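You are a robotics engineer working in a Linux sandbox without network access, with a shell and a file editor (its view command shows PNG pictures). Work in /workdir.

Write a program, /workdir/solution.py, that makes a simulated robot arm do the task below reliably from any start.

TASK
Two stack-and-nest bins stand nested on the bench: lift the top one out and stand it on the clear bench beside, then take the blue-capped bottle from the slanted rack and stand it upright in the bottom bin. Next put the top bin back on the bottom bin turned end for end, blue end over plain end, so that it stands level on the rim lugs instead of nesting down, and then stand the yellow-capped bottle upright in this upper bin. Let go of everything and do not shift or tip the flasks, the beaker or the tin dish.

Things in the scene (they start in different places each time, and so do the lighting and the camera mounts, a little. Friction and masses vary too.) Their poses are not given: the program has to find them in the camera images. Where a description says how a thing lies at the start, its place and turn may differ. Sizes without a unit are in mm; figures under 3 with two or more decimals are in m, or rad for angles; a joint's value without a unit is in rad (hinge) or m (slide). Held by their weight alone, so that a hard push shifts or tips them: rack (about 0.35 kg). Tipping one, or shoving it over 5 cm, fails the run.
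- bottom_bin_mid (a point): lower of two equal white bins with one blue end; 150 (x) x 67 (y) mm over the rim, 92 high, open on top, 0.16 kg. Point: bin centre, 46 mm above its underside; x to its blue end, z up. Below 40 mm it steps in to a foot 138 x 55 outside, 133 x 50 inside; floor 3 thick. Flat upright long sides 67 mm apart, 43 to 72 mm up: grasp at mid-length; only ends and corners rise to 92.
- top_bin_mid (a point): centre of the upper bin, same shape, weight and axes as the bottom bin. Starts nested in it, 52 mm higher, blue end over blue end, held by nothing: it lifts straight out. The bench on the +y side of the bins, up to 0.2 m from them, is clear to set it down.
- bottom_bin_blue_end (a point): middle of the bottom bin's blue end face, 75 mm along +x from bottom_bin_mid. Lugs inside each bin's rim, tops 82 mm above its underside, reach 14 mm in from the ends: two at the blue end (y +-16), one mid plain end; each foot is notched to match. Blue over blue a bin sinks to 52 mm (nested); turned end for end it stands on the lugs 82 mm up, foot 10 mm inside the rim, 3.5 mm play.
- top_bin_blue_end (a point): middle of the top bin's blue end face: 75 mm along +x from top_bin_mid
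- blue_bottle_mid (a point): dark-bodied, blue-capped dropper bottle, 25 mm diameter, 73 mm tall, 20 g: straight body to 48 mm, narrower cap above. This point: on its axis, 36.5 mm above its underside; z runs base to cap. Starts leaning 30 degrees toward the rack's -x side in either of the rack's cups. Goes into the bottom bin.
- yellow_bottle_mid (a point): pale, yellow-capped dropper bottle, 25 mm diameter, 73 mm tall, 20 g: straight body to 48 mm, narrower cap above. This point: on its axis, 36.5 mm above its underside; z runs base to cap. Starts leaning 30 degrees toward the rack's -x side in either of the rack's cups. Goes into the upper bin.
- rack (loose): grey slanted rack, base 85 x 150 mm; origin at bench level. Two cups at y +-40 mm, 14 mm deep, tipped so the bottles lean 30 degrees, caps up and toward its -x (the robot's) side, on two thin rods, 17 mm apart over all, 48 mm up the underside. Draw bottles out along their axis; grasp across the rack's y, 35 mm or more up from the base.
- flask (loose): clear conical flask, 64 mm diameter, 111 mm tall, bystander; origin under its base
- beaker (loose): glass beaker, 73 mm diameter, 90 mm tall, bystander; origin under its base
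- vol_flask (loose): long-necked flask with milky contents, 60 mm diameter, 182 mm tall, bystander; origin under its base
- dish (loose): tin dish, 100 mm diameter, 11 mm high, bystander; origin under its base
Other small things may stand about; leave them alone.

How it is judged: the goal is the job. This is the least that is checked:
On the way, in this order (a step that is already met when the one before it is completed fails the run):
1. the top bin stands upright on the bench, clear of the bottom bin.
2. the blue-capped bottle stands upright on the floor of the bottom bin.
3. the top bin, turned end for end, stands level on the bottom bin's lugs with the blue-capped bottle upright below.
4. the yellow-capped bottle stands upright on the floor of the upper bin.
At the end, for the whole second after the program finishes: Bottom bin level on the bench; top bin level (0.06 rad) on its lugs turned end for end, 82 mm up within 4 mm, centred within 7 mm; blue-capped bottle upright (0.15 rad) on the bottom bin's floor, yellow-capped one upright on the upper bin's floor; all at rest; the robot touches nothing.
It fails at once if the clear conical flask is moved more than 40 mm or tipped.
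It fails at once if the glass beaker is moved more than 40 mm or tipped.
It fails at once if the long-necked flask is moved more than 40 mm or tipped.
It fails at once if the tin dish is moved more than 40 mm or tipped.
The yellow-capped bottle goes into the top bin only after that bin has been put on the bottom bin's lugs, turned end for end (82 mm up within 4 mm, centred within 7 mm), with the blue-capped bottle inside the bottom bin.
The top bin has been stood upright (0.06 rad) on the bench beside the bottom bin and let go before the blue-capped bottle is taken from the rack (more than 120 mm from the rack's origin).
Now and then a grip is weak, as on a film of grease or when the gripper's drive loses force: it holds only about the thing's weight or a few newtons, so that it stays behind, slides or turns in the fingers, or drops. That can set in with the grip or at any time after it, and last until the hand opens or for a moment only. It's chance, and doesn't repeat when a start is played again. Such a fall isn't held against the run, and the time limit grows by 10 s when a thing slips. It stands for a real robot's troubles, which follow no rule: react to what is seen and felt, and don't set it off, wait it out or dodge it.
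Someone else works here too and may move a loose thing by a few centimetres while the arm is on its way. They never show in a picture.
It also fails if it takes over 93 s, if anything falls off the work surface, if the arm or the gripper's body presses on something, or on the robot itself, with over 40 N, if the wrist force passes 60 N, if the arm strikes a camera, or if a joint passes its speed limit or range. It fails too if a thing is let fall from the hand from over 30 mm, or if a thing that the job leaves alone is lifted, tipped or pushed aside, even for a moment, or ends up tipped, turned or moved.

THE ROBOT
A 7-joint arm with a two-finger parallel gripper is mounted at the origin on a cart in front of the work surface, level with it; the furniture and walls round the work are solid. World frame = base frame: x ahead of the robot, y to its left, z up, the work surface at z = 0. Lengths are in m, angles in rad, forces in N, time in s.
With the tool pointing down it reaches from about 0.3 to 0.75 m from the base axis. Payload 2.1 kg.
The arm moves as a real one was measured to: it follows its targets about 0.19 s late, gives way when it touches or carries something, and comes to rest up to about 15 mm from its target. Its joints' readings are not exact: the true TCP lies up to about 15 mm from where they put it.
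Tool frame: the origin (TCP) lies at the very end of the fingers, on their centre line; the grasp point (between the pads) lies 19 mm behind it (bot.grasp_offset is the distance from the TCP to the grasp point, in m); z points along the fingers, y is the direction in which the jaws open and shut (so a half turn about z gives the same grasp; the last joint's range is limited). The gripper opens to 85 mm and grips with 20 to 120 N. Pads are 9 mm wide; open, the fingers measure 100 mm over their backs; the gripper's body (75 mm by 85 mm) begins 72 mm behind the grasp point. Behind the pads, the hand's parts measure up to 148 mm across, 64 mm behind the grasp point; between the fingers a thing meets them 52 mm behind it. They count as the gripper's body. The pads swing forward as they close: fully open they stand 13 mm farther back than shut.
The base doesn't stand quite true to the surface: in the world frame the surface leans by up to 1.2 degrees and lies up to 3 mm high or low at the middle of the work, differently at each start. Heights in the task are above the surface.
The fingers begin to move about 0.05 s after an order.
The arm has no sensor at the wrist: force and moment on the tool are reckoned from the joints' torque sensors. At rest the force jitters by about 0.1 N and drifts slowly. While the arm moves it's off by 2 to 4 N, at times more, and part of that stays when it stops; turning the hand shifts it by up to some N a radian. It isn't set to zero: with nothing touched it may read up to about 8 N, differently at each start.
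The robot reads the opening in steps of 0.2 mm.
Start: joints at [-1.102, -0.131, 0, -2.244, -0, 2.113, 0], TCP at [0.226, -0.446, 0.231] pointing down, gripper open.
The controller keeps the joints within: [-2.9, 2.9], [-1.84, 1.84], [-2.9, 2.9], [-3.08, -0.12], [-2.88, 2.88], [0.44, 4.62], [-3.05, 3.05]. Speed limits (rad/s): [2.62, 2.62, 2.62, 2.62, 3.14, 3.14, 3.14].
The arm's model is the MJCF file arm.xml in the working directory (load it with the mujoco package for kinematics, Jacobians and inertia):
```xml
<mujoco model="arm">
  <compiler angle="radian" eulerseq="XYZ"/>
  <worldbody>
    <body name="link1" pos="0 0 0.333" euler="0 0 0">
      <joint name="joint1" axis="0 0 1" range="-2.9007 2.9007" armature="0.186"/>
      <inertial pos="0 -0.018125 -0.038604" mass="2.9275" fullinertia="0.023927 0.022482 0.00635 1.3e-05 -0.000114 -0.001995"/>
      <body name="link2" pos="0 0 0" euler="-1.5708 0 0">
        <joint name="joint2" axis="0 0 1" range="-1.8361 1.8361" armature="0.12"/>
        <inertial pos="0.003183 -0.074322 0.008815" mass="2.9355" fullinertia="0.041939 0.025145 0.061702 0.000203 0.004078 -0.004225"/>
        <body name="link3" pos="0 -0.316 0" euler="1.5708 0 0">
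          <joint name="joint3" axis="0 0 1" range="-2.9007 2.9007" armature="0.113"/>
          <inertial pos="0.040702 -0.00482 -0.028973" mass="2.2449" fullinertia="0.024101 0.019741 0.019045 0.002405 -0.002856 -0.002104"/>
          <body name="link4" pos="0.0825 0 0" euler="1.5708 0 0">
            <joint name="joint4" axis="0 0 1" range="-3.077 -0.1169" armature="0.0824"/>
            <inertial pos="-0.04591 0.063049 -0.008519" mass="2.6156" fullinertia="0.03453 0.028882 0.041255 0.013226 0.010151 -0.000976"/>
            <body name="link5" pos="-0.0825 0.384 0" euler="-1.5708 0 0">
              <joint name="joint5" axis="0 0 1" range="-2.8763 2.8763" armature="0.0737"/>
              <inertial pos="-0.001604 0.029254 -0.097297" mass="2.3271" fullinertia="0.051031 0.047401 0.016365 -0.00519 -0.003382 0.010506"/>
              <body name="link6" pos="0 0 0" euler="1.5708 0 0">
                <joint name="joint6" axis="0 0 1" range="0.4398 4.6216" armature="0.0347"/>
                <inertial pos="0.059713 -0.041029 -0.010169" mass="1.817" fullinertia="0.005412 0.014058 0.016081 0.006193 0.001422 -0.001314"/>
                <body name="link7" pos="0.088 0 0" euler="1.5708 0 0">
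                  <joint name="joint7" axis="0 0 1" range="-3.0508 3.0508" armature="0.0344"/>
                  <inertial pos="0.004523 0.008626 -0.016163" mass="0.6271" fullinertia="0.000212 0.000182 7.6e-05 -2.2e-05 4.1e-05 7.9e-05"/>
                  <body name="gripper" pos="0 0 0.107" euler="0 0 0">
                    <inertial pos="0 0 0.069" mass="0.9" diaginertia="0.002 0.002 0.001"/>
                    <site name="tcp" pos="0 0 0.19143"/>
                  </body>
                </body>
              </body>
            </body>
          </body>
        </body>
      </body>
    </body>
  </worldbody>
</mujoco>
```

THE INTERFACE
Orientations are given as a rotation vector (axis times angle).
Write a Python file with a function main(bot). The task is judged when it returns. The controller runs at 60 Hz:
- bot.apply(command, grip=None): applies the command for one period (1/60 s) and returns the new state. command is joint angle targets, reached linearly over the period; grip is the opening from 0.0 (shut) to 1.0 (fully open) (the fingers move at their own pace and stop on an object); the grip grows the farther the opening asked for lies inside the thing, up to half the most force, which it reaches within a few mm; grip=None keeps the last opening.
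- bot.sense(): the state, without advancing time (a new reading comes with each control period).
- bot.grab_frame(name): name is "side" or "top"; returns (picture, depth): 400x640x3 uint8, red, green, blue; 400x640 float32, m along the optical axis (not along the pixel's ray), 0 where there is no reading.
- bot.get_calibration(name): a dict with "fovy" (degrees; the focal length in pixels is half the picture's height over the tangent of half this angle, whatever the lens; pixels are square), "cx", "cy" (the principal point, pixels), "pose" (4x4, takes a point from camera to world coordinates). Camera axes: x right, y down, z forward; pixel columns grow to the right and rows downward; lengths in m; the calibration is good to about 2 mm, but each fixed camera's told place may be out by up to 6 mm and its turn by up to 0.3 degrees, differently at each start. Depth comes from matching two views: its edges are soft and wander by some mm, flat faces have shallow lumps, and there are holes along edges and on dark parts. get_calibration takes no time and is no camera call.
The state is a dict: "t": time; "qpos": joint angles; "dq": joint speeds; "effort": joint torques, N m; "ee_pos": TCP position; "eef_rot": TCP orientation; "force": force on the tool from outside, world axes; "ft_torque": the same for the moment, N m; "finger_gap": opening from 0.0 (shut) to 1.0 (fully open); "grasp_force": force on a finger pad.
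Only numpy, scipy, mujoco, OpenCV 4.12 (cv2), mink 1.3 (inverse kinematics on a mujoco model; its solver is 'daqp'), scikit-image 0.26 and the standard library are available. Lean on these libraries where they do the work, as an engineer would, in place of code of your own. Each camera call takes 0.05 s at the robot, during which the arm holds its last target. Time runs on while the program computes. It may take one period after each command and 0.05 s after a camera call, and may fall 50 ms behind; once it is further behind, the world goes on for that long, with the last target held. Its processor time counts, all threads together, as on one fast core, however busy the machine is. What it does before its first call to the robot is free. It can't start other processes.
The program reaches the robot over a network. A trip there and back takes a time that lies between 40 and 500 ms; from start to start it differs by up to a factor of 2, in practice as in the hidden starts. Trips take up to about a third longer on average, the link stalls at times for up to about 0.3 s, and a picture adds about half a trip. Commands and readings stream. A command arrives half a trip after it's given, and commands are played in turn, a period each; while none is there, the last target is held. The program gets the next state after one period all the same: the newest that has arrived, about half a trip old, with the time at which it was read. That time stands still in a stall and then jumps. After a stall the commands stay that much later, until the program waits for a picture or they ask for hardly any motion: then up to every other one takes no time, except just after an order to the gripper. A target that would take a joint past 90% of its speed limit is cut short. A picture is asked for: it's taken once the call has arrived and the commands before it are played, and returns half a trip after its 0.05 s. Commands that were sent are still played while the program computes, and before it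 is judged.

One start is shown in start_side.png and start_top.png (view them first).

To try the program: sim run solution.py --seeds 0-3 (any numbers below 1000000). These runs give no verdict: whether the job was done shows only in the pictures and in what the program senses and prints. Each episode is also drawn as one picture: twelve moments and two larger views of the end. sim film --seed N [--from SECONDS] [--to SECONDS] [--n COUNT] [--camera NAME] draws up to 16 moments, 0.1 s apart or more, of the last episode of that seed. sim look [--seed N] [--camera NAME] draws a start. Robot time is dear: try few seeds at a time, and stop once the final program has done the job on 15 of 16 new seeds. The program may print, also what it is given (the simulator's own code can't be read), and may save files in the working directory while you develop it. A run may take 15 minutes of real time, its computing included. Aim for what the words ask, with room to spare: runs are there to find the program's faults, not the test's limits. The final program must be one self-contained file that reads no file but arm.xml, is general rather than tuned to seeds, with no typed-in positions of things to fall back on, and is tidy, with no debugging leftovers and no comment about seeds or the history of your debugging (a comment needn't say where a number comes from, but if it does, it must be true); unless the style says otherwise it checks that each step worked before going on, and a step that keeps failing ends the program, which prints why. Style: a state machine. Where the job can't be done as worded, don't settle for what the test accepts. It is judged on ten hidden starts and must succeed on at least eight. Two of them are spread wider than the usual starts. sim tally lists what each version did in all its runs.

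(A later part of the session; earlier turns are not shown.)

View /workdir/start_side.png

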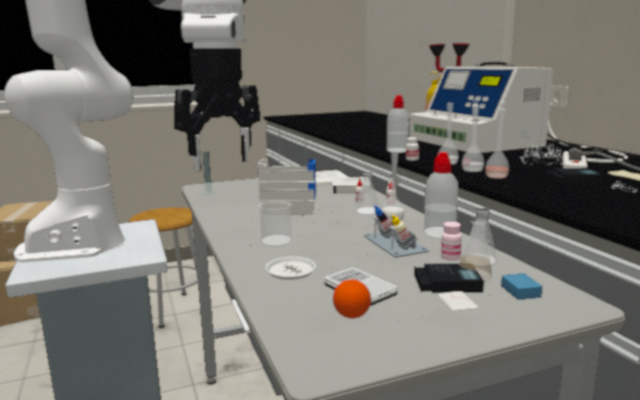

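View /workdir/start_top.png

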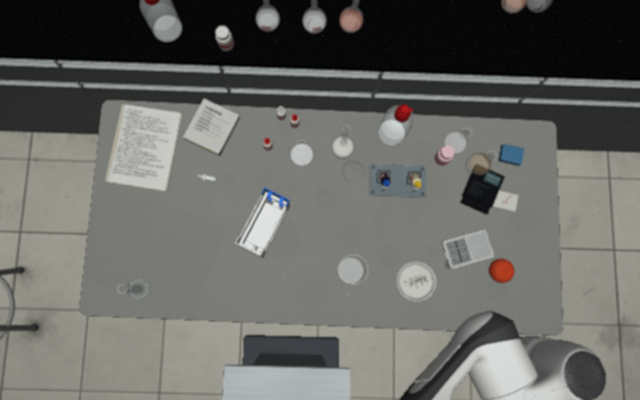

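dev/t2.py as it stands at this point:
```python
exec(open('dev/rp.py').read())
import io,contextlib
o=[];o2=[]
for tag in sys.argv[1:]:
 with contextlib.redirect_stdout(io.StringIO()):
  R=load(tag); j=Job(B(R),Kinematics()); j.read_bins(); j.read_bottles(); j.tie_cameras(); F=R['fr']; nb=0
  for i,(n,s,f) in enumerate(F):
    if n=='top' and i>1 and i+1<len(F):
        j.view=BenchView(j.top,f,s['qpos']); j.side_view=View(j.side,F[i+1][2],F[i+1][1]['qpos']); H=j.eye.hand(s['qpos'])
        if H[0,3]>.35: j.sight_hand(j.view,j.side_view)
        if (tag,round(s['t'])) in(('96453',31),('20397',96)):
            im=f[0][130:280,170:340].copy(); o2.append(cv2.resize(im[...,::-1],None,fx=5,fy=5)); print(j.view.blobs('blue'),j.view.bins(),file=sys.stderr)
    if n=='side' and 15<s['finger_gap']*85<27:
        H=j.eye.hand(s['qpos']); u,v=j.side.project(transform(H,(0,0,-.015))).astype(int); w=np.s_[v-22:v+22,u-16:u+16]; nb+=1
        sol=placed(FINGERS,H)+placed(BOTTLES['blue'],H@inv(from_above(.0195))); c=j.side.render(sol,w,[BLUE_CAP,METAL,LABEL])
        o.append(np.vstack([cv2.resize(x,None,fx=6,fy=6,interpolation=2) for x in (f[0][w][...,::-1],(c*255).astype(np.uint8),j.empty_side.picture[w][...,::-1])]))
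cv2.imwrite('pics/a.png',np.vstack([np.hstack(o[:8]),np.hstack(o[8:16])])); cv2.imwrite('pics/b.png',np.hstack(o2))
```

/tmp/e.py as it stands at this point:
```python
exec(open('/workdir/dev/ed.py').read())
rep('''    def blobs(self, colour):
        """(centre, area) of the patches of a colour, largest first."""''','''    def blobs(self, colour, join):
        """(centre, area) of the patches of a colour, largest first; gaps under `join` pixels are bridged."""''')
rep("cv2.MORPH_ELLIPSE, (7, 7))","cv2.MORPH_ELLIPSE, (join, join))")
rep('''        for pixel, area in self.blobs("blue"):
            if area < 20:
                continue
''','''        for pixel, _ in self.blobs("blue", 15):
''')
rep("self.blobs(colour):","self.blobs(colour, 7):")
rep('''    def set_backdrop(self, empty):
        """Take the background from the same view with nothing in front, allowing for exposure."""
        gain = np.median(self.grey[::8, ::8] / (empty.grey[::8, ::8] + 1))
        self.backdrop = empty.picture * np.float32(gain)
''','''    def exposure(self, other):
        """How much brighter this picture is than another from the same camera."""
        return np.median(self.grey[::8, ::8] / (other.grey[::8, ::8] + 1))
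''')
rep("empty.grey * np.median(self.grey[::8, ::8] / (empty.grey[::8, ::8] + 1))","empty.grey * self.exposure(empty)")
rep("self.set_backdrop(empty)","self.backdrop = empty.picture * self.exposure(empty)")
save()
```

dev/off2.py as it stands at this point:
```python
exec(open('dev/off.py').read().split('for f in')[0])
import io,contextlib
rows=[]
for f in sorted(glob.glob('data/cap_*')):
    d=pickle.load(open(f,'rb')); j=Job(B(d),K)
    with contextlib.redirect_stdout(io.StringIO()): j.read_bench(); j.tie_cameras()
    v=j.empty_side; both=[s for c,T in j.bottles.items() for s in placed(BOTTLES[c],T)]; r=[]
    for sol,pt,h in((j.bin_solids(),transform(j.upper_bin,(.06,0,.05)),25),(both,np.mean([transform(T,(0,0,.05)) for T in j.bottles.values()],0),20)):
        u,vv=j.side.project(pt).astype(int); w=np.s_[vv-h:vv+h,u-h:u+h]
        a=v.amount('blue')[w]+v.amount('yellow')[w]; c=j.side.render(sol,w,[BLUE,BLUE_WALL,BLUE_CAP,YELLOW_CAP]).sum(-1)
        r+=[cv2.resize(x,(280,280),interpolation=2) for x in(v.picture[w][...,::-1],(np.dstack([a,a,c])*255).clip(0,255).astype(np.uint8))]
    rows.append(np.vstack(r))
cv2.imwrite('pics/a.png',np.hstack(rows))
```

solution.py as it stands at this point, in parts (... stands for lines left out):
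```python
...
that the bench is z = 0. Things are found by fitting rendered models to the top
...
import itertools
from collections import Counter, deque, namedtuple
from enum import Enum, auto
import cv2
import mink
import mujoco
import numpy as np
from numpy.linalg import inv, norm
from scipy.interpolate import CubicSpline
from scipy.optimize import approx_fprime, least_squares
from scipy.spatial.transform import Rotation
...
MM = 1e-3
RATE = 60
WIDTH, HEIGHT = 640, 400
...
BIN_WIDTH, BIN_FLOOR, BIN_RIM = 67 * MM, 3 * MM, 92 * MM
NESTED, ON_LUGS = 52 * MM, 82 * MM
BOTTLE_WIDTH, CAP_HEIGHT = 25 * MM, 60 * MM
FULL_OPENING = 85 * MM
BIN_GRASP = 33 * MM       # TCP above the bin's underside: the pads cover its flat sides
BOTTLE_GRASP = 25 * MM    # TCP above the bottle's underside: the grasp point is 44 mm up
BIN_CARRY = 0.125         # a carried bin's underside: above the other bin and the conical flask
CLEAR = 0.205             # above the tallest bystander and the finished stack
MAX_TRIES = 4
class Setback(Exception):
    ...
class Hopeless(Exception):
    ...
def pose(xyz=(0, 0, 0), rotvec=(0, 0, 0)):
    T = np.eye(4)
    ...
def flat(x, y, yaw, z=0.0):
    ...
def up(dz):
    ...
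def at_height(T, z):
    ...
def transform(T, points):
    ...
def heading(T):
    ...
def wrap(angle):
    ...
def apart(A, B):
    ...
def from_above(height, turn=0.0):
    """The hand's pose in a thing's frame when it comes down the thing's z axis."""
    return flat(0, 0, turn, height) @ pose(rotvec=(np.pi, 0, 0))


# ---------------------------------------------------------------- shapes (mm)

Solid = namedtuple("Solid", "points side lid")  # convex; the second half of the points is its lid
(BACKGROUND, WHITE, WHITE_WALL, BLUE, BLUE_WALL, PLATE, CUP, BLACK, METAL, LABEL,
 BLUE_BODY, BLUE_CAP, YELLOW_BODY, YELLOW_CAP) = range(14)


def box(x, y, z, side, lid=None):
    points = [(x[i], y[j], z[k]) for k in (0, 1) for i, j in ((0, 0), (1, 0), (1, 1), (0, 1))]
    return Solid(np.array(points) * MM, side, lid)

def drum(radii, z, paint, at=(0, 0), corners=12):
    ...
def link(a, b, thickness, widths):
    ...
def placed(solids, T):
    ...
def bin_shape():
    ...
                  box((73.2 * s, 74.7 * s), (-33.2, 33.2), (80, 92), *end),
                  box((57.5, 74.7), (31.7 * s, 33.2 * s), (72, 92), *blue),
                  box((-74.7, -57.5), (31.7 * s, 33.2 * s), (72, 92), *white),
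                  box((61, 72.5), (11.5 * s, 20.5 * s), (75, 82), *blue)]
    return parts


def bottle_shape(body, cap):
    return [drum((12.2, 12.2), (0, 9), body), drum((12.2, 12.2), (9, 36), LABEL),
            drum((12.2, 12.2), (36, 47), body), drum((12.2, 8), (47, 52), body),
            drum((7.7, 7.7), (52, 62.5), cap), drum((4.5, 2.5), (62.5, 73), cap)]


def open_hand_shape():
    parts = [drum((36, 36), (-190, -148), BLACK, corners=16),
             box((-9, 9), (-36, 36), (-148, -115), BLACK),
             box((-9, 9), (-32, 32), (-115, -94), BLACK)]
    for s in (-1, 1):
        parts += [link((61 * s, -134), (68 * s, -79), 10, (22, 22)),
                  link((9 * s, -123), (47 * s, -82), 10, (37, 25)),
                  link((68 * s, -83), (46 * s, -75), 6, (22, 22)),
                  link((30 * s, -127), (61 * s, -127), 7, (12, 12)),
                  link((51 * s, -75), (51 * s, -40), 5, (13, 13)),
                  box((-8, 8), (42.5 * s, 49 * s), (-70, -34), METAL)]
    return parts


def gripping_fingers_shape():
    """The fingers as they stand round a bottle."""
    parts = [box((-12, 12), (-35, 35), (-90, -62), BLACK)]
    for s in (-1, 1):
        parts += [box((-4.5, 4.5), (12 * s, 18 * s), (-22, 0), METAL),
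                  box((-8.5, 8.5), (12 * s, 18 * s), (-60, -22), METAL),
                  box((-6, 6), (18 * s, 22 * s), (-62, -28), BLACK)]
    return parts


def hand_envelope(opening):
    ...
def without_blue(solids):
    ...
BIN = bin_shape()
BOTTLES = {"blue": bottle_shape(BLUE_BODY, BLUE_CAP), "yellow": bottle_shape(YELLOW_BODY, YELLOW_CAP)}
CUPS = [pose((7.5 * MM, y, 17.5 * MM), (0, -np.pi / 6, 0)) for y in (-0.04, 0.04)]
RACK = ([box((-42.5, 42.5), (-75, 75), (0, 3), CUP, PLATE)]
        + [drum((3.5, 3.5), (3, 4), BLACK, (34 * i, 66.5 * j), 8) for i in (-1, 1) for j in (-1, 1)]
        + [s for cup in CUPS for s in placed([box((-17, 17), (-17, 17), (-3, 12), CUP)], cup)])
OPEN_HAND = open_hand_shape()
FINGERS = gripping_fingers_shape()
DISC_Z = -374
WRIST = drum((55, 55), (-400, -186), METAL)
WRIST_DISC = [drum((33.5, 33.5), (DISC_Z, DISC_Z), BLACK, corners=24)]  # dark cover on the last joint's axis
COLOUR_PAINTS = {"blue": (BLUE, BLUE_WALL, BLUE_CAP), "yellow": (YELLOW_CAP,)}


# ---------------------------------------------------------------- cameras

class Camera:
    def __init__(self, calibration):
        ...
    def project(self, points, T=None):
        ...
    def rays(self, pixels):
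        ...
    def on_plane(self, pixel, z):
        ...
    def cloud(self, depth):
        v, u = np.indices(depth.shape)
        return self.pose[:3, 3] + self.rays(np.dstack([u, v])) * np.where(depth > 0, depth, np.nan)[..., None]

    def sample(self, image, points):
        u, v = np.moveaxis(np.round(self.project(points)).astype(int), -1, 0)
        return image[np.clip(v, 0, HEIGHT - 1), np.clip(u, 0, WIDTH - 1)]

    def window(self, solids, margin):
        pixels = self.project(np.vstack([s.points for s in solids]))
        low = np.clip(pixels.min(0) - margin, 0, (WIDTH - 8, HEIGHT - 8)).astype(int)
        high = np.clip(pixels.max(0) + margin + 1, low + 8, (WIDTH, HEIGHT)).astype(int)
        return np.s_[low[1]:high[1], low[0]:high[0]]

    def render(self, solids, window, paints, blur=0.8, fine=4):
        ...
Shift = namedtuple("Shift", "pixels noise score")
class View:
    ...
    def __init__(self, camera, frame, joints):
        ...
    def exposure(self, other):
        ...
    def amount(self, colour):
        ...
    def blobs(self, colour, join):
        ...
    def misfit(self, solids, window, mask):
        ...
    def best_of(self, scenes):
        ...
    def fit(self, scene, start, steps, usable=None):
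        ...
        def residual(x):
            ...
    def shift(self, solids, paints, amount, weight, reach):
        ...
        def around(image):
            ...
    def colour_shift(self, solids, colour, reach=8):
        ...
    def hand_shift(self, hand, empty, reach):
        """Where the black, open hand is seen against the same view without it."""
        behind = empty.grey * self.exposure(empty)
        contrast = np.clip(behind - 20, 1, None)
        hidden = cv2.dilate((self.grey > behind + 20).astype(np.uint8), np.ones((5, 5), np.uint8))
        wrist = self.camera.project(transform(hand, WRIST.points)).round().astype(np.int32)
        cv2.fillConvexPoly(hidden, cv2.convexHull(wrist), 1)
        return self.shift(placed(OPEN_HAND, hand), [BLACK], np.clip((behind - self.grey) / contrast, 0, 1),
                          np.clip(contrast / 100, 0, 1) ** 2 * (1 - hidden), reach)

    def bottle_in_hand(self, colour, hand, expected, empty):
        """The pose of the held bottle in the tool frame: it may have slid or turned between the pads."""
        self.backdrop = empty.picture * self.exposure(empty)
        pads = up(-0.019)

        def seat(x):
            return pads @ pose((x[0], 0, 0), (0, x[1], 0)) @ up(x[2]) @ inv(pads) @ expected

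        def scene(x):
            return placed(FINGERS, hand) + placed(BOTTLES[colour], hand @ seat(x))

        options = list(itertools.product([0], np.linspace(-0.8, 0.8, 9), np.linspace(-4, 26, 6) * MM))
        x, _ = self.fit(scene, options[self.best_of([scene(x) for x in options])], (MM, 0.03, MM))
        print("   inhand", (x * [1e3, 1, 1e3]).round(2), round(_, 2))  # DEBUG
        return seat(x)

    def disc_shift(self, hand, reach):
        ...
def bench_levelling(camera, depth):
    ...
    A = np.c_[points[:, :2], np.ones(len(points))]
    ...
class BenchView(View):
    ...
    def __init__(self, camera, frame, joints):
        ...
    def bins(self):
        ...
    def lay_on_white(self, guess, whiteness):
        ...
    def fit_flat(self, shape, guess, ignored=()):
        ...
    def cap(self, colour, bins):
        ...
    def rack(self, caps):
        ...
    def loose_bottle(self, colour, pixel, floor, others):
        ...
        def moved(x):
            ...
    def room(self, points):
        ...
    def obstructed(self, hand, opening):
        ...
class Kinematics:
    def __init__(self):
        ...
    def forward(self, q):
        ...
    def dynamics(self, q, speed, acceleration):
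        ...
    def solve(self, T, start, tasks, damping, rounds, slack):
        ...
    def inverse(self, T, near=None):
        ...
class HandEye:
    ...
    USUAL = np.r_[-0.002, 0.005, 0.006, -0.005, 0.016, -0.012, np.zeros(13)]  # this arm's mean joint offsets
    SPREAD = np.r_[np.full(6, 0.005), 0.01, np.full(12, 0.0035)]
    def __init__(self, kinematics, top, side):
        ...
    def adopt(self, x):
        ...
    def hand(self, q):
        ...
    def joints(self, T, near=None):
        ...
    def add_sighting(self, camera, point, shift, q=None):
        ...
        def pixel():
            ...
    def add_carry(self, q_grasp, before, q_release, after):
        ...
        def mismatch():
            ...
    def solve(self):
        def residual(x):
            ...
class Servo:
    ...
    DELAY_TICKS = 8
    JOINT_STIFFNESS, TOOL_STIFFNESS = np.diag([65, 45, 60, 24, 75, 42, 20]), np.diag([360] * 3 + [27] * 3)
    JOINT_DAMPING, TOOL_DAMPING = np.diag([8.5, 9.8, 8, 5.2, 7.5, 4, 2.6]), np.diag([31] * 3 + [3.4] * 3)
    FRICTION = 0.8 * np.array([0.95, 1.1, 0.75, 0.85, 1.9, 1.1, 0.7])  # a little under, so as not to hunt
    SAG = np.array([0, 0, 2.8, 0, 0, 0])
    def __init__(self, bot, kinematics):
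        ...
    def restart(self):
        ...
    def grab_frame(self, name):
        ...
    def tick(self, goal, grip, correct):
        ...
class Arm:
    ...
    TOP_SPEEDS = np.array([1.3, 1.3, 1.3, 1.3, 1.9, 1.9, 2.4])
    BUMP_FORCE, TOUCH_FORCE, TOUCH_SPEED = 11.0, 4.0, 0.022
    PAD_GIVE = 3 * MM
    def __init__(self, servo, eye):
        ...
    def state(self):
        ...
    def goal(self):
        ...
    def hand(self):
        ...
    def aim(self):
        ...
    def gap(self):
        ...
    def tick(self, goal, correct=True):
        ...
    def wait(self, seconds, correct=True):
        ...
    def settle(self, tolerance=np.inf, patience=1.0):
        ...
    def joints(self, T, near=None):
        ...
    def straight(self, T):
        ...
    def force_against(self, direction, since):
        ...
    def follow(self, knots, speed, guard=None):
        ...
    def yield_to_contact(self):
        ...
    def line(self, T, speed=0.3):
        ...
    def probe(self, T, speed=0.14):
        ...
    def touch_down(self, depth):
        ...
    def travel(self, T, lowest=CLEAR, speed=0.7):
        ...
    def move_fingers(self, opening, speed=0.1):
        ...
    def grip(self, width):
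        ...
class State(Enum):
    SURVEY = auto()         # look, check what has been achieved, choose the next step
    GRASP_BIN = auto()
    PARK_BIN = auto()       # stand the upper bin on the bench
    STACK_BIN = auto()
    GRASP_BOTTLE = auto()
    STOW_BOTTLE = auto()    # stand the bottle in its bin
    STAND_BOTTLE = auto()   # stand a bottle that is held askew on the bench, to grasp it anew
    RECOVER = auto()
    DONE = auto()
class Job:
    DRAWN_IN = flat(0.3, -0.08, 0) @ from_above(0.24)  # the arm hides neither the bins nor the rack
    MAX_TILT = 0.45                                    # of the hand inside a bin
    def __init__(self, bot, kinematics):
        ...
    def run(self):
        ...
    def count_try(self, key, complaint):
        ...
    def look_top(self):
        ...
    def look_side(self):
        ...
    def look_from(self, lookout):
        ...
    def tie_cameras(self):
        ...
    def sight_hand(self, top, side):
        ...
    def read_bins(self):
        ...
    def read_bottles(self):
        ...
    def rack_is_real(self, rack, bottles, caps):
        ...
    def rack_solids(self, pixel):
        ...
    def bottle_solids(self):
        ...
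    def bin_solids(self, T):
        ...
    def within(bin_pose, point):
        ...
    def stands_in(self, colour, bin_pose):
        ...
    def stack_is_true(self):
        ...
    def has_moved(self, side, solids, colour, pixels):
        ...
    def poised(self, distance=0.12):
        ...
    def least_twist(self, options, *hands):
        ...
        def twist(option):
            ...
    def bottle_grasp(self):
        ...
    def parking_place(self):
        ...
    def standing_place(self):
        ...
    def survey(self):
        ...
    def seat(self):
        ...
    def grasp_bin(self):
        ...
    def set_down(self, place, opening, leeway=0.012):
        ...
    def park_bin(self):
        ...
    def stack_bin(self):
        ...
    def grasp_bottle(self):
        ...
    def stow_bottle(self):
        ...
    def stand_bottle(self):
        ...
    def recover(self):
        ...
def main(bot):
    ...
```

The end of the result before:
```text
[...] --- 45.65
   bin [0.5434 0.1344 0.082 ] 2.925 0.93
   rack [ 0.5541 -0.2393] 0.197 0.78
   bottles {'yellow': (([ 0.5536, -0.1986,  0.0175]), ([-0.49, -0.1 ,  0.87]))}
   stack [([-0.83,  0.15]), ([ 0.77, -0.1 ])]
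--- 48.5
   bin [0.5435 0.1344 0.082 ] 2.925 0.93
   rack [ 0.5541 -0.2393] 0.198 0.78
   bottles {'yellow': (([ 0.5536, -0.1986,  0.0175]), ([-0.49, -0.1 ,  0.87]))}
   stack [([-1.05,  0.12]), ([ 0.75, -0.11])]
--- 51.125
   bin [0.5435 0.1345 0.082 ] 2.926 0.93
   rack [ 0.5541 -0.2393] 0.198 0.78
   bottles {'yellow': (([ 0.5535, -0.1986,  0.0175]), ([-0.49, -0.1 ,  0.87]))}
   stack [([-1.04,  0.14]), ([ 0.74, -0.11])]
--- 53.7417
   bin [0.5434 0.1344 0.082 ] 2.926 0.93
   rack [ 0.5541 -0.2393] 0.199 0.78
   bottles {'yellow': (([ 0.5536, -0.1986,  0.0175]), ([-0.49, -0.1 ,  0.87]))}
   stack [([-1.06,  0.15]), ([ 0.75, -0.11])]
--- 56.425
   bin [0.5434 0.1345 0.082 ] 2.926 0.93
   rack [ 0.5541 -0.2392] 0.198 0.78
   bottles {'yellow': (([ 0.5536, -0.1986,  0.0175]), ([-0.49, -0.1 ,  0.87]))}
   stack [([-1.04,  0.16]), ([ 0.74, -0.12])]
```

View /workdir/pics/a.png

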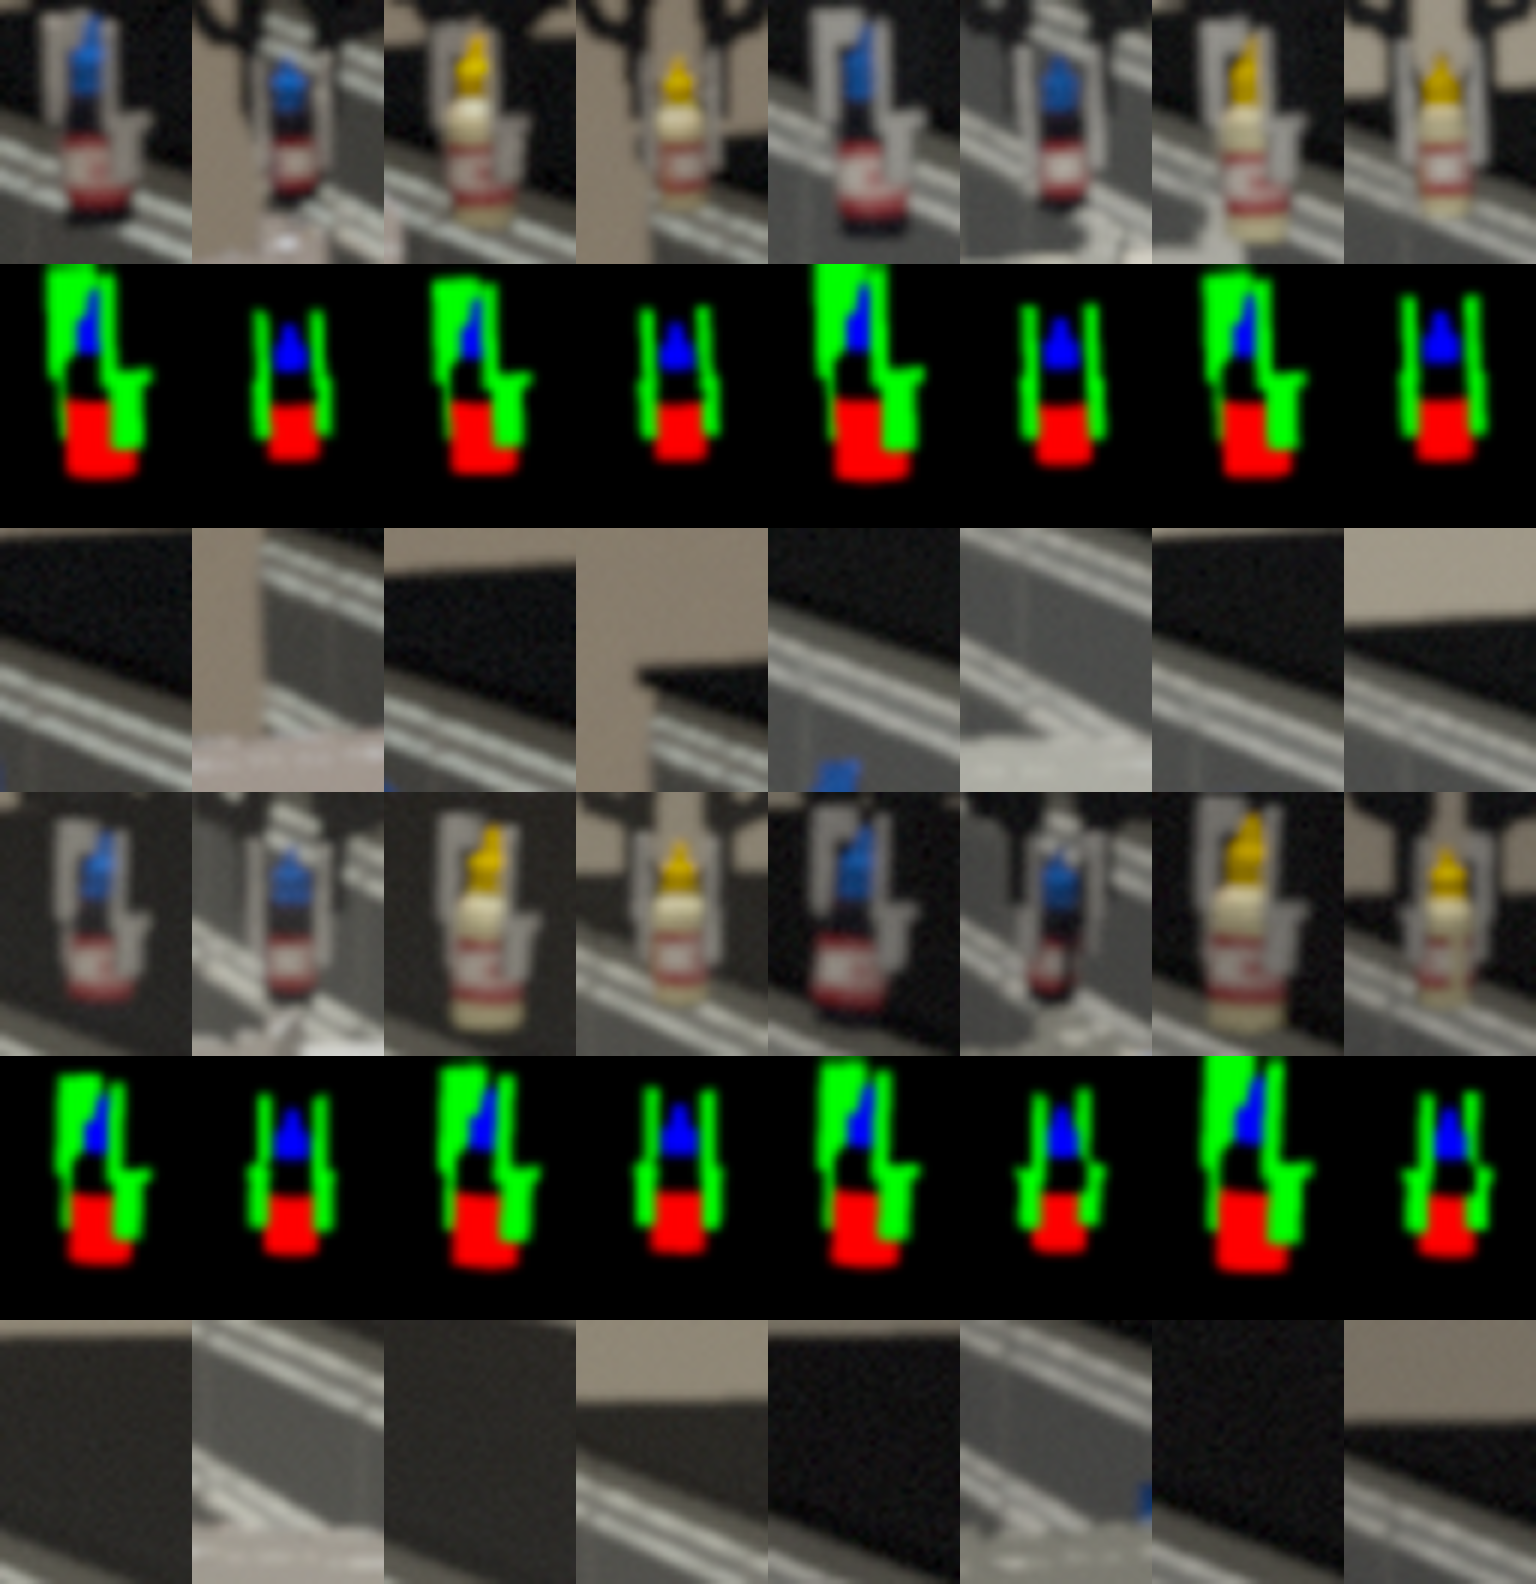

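```bash
cd /workdir && python - <<'EOF'
exec(open('dev/rp.py').read())
o=[]
for tag in '41280 12095 20397 96453 64136'.split():
    R=load(tag); n,s,f=[x for x in R['fr'] if x[0]=='top'][-1]
    c=Camera(R['cal']['top']); v=View(c,f,s['qpos']); print(v.blobs('yellow',7))
    p=v.blobs('yellow',7)[0][0].astype(int)
    o.append(cv2.resize(f[0][p[1]-40:p[1]+40,p[0]-30:p[0]+30,::-1],None,fx=5,fy=5,interpolation=2))
o2=[]
for tag in '41280 12095 20397 96453 64136'.split():
    R=load(tag); c=Camera(R['cal']['top'])
    n,s,f=[x for x in R['fr'] if x[0]=='top' and x[1]['t']>{'41280':31,'12095':50,'20397':58,'96453':30,'64136':29}[tag]][0]
    n2,s2,f2=[x for x in R['fr'] if x[0]=='top'][-1]
    p=View(c,f2,s['qpos']).blobs('yellow',7)[0][0].astype(int)
    o2.append(cv2.resize(f[0][p[1]-40:p[1]+40,p[0]-30:p[0]+30,::-1],None,fx=5,fy=5,interpolation=2))
cv2.imwrite('pics/b.png',np.vstack([np.hstack(o),np.hstack(o2)]))
EOF
```

View /workdir/pics/b.png

```text
[(array([226. , 216.5]), 26)]
[(array([240.07692308, 205.38461538]), 26)]
[(array([272.68, 211.24]), 25)]
[(array([272.44, 211.08]), 25)]
[(array([266.72413793, 217.4137931 ]), 29)]
```

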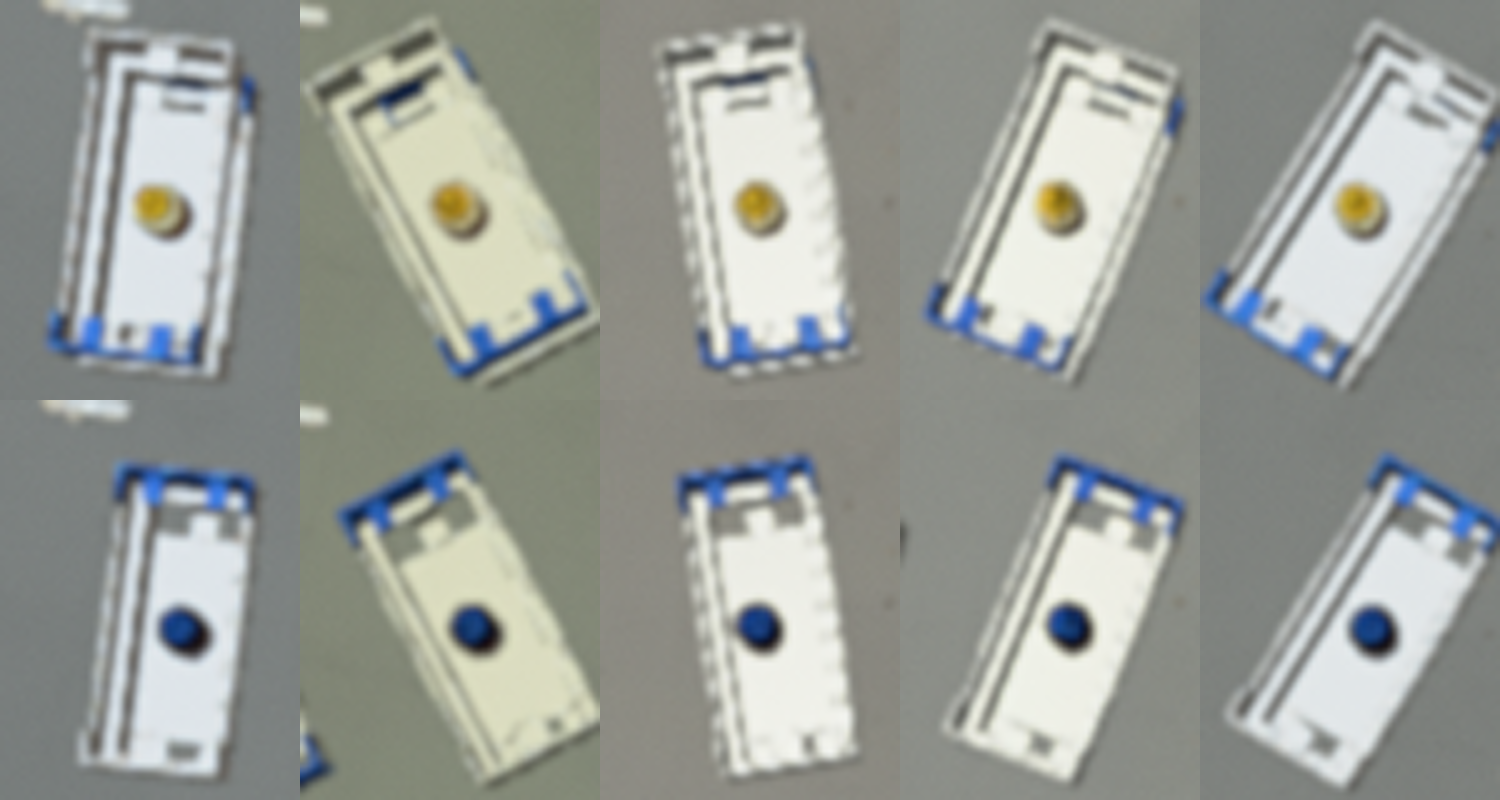

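```bash
cd /workdir && cat > /tmp/e.py <<'EOF'
exec(open('/workdir/dev/ed.py').read())
rep('''METAL, LABEL,
 BLUE_BODY, BLUE_CAP, YELLOW_BODY, YELLOW_CAP) = range(14)''','''METAL, LABEL, RED,
 BLUE_BODY, BLUE_CAP, YELLOW_BODY, YELLOW_CAP) = range(15)''')
between('def bottle_shape','def open_hand_shape','''def bottle_shape(body, cap):
    bands = ((0, 8, body), (8, 13, RED), (13, 31, LABEL), (31, 36, RED), (36, 47, body))
    return ([drum((12.2, 12.2), (low, high), paint) for low, high, paint in bands]
            + [drum((12.2, 8), (47, 52), body), drum((7.7, 7.7), (52, 62.5), cap), drum((4.5, 2.5), (62.5, 73), cap)])


''')
rep('''    parts = [box((-12, 12), (-35, 35), (-90, -62), BLACK)]
    for s in (-1, 1):
        parts += [box((-4.5''','''    parts = []
    for s in (-1, 1):
        parts += [box((-4.5''')
rep('''FINGERS = gripping_fingers_shape()
''','''FINGERS = gripping_fingers_shape()
KNUCKLES = box((-14, 14), (-60, 60), (-150, -62), BLACK)
''')
rep('''        wrist = self.camera.project(transform(hand, WRIST.points)).round().astype(np.int32)
        cv2.fillConvexPoly(hidden, cv2.convexHull(wrist), 1)
''','''        hidden |= self.camera.outline(transform(hand, WRIST.points))
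''')
rep('''    def window(self, solids, margin):''','''    def outline(self, points):
        """The mask of the pixels that the points' convex hull covers."""
        hull = cv2.convexHull(self.project(points).round().astype(np.int32))
        return cv2.fillConvexPoly(np.zeros((HEIGHT, WIDTH), np.uint8), hull, 1) > 0

    def window(self, solids, margin):''')
rep('''        pads = up(-0.019)
''','''        self.usable = ~self.camera.outline(transform(hand, KNUCKLES.points))
        pads = up(-0.019)
''')
save()
EOF
python /tmp/e.py; cat > dev/ih.py <<'EOF'
exec(open('dev/rp.py').read())
import io,contextlib
o=[]
for tag in sys.argv[1:]:
  R=load(tag); F=R['fr']
  with contextlib.redirect_stdout(io.StringIO()):
    j=Job(B(R),Kinematics()); j.read_bins(); j.read_bottles(); j.tie_cameras()
  for i,(n,s,f) in enumerate(F):
    if n=='top' and i>1 and i+1<len(F) and j.eye.hand(s['qpos'])[0,3]>.35:
        with contextlib.redirect_stdout(io.StringIO()): j.sight_hand(BenchView(j.top,f,s['qpos']),View(j.side,F[i+1][2],F[i+1][1]['qpos']))
    if n=='side' and 15<s['finger_gap']*85<27:
        H=j.eye.hand(s['qpos']); v=View(j.side,f,s['qpos']); w=j.side.window(placed(FINGERS,H),14)
        col='yellow' if v.amount('yellow')[w].sum()>v.amount('blue')[w].sum() else 'blue'
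        d=H[:2,3]-j.side.pose[:2,3]; a=wrap(2*(np.arctan2(H[1,1],H[0,1])-np.arctan2(d[1],d[0])))/2
        print(tag,col,'%.2f'%a,end=''); T=v.bottle_in_hand(col,H,inv(from_above(.023)),j.empty_side)
        p=j.side.project(transform(H,(0,0,-.015))).astype(int); w=np.s_[p[1]-25:p[1]+25,p[0]-16:p[0]+16]
        sol=placed(FINGERS,H)+placed(BOTTLES[col],H@T); r=j.side.render(sol,w,[BLUE_CAP if col=='blue' else YELLOW_CAP,METAL,RED])*255*v.usable[w][...,None]
        o.append(cv2.resize(np.vstack([f[0][w][...,::-1],r.astype(np.uint8)]),None,fx=4,fy=4,interpolation=2))
o+=[o[0]*0]*(-len(o)%12); cv2.imwrite('pics/a.png',np.vstack([np.hstack(o[i:i+12]) for i in range(0,len(o),12)]))
EOF
python dev/ih.py 90337 12095 20397 96453 64136 41280 15636
```

View /workdir/pics/a.png

```text
90337 blue 0.76   inhand [-1.8  -0.02 -3.21] 0.9
90337 blue 1.37   inhand [ 4.1   0.29 -3.62] 0.81
12095 blue 0.72   inhand [-1.14  0.01 -2.92] 0.88
12095 blue -0.79   inhand [-2.34 -0.07 -3.6 ] 0.67
12095 yellow 0.77   inhand [ 0.57  0.01 -3.66] 0.76
12095 yellow -0.79   inhand [ 0.9   0.03 -4.48] 0.79
20397 blue 0.73   inhand [-6.07 -0.11 -1.71] 0.87
20397 blue -1.11   inhand [-1.79 -0.21 -2.56] 0.75
20397 yellow 0.76   inhand [-3.    0.01 -3.9 ] 0.87
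20397 yellow -1.11   inhand [-2.03  0.01 -2.28] 0.84
96453 blue 0.66   inhand [ 0.68  0.   -3.23] 0.86
96453 blue 1.46   inhand [ 2.44 -0.83 10.86] 0.53
96453 yellow 0.66   inhand [ 2.73 -0.45 36.24] 0.69
96453 yellow 1.46   inhand [ 1.35  0.36 -3.83] 0.87
64136 blue 0.74   inhand [ 0.82 -0.01 -3.05] 0.9
64136 blue 1.33   inhand [-1.85  0.2  -5.26] 0.86
64136 yellow 0.77   inhand [ 1.26  0.01 -2.73] 0.88
64136 yellow 1.33   inhand [ 1.29  0.01 -3.  ] 0.89
41280 blue 0.65   inhand [-0.76 -0.01 -6.29] 0.9
41280 blue -1.42   inhand [ 1.81 -0.05 -5.11] 0.85
41280 yellow 0.65   inhand [-1.96 -0.02 -3.44] 0.9
41280 yellow -1.42   inhand [ 0.59  0.09 -4.  ] 0.84
15636 blue 0.71   inhand [-2.3  -0.02 -5.46] 0.91
15636 blue -1.47   inhand [ 0.47 -0.2  -3.39] 0.8
```

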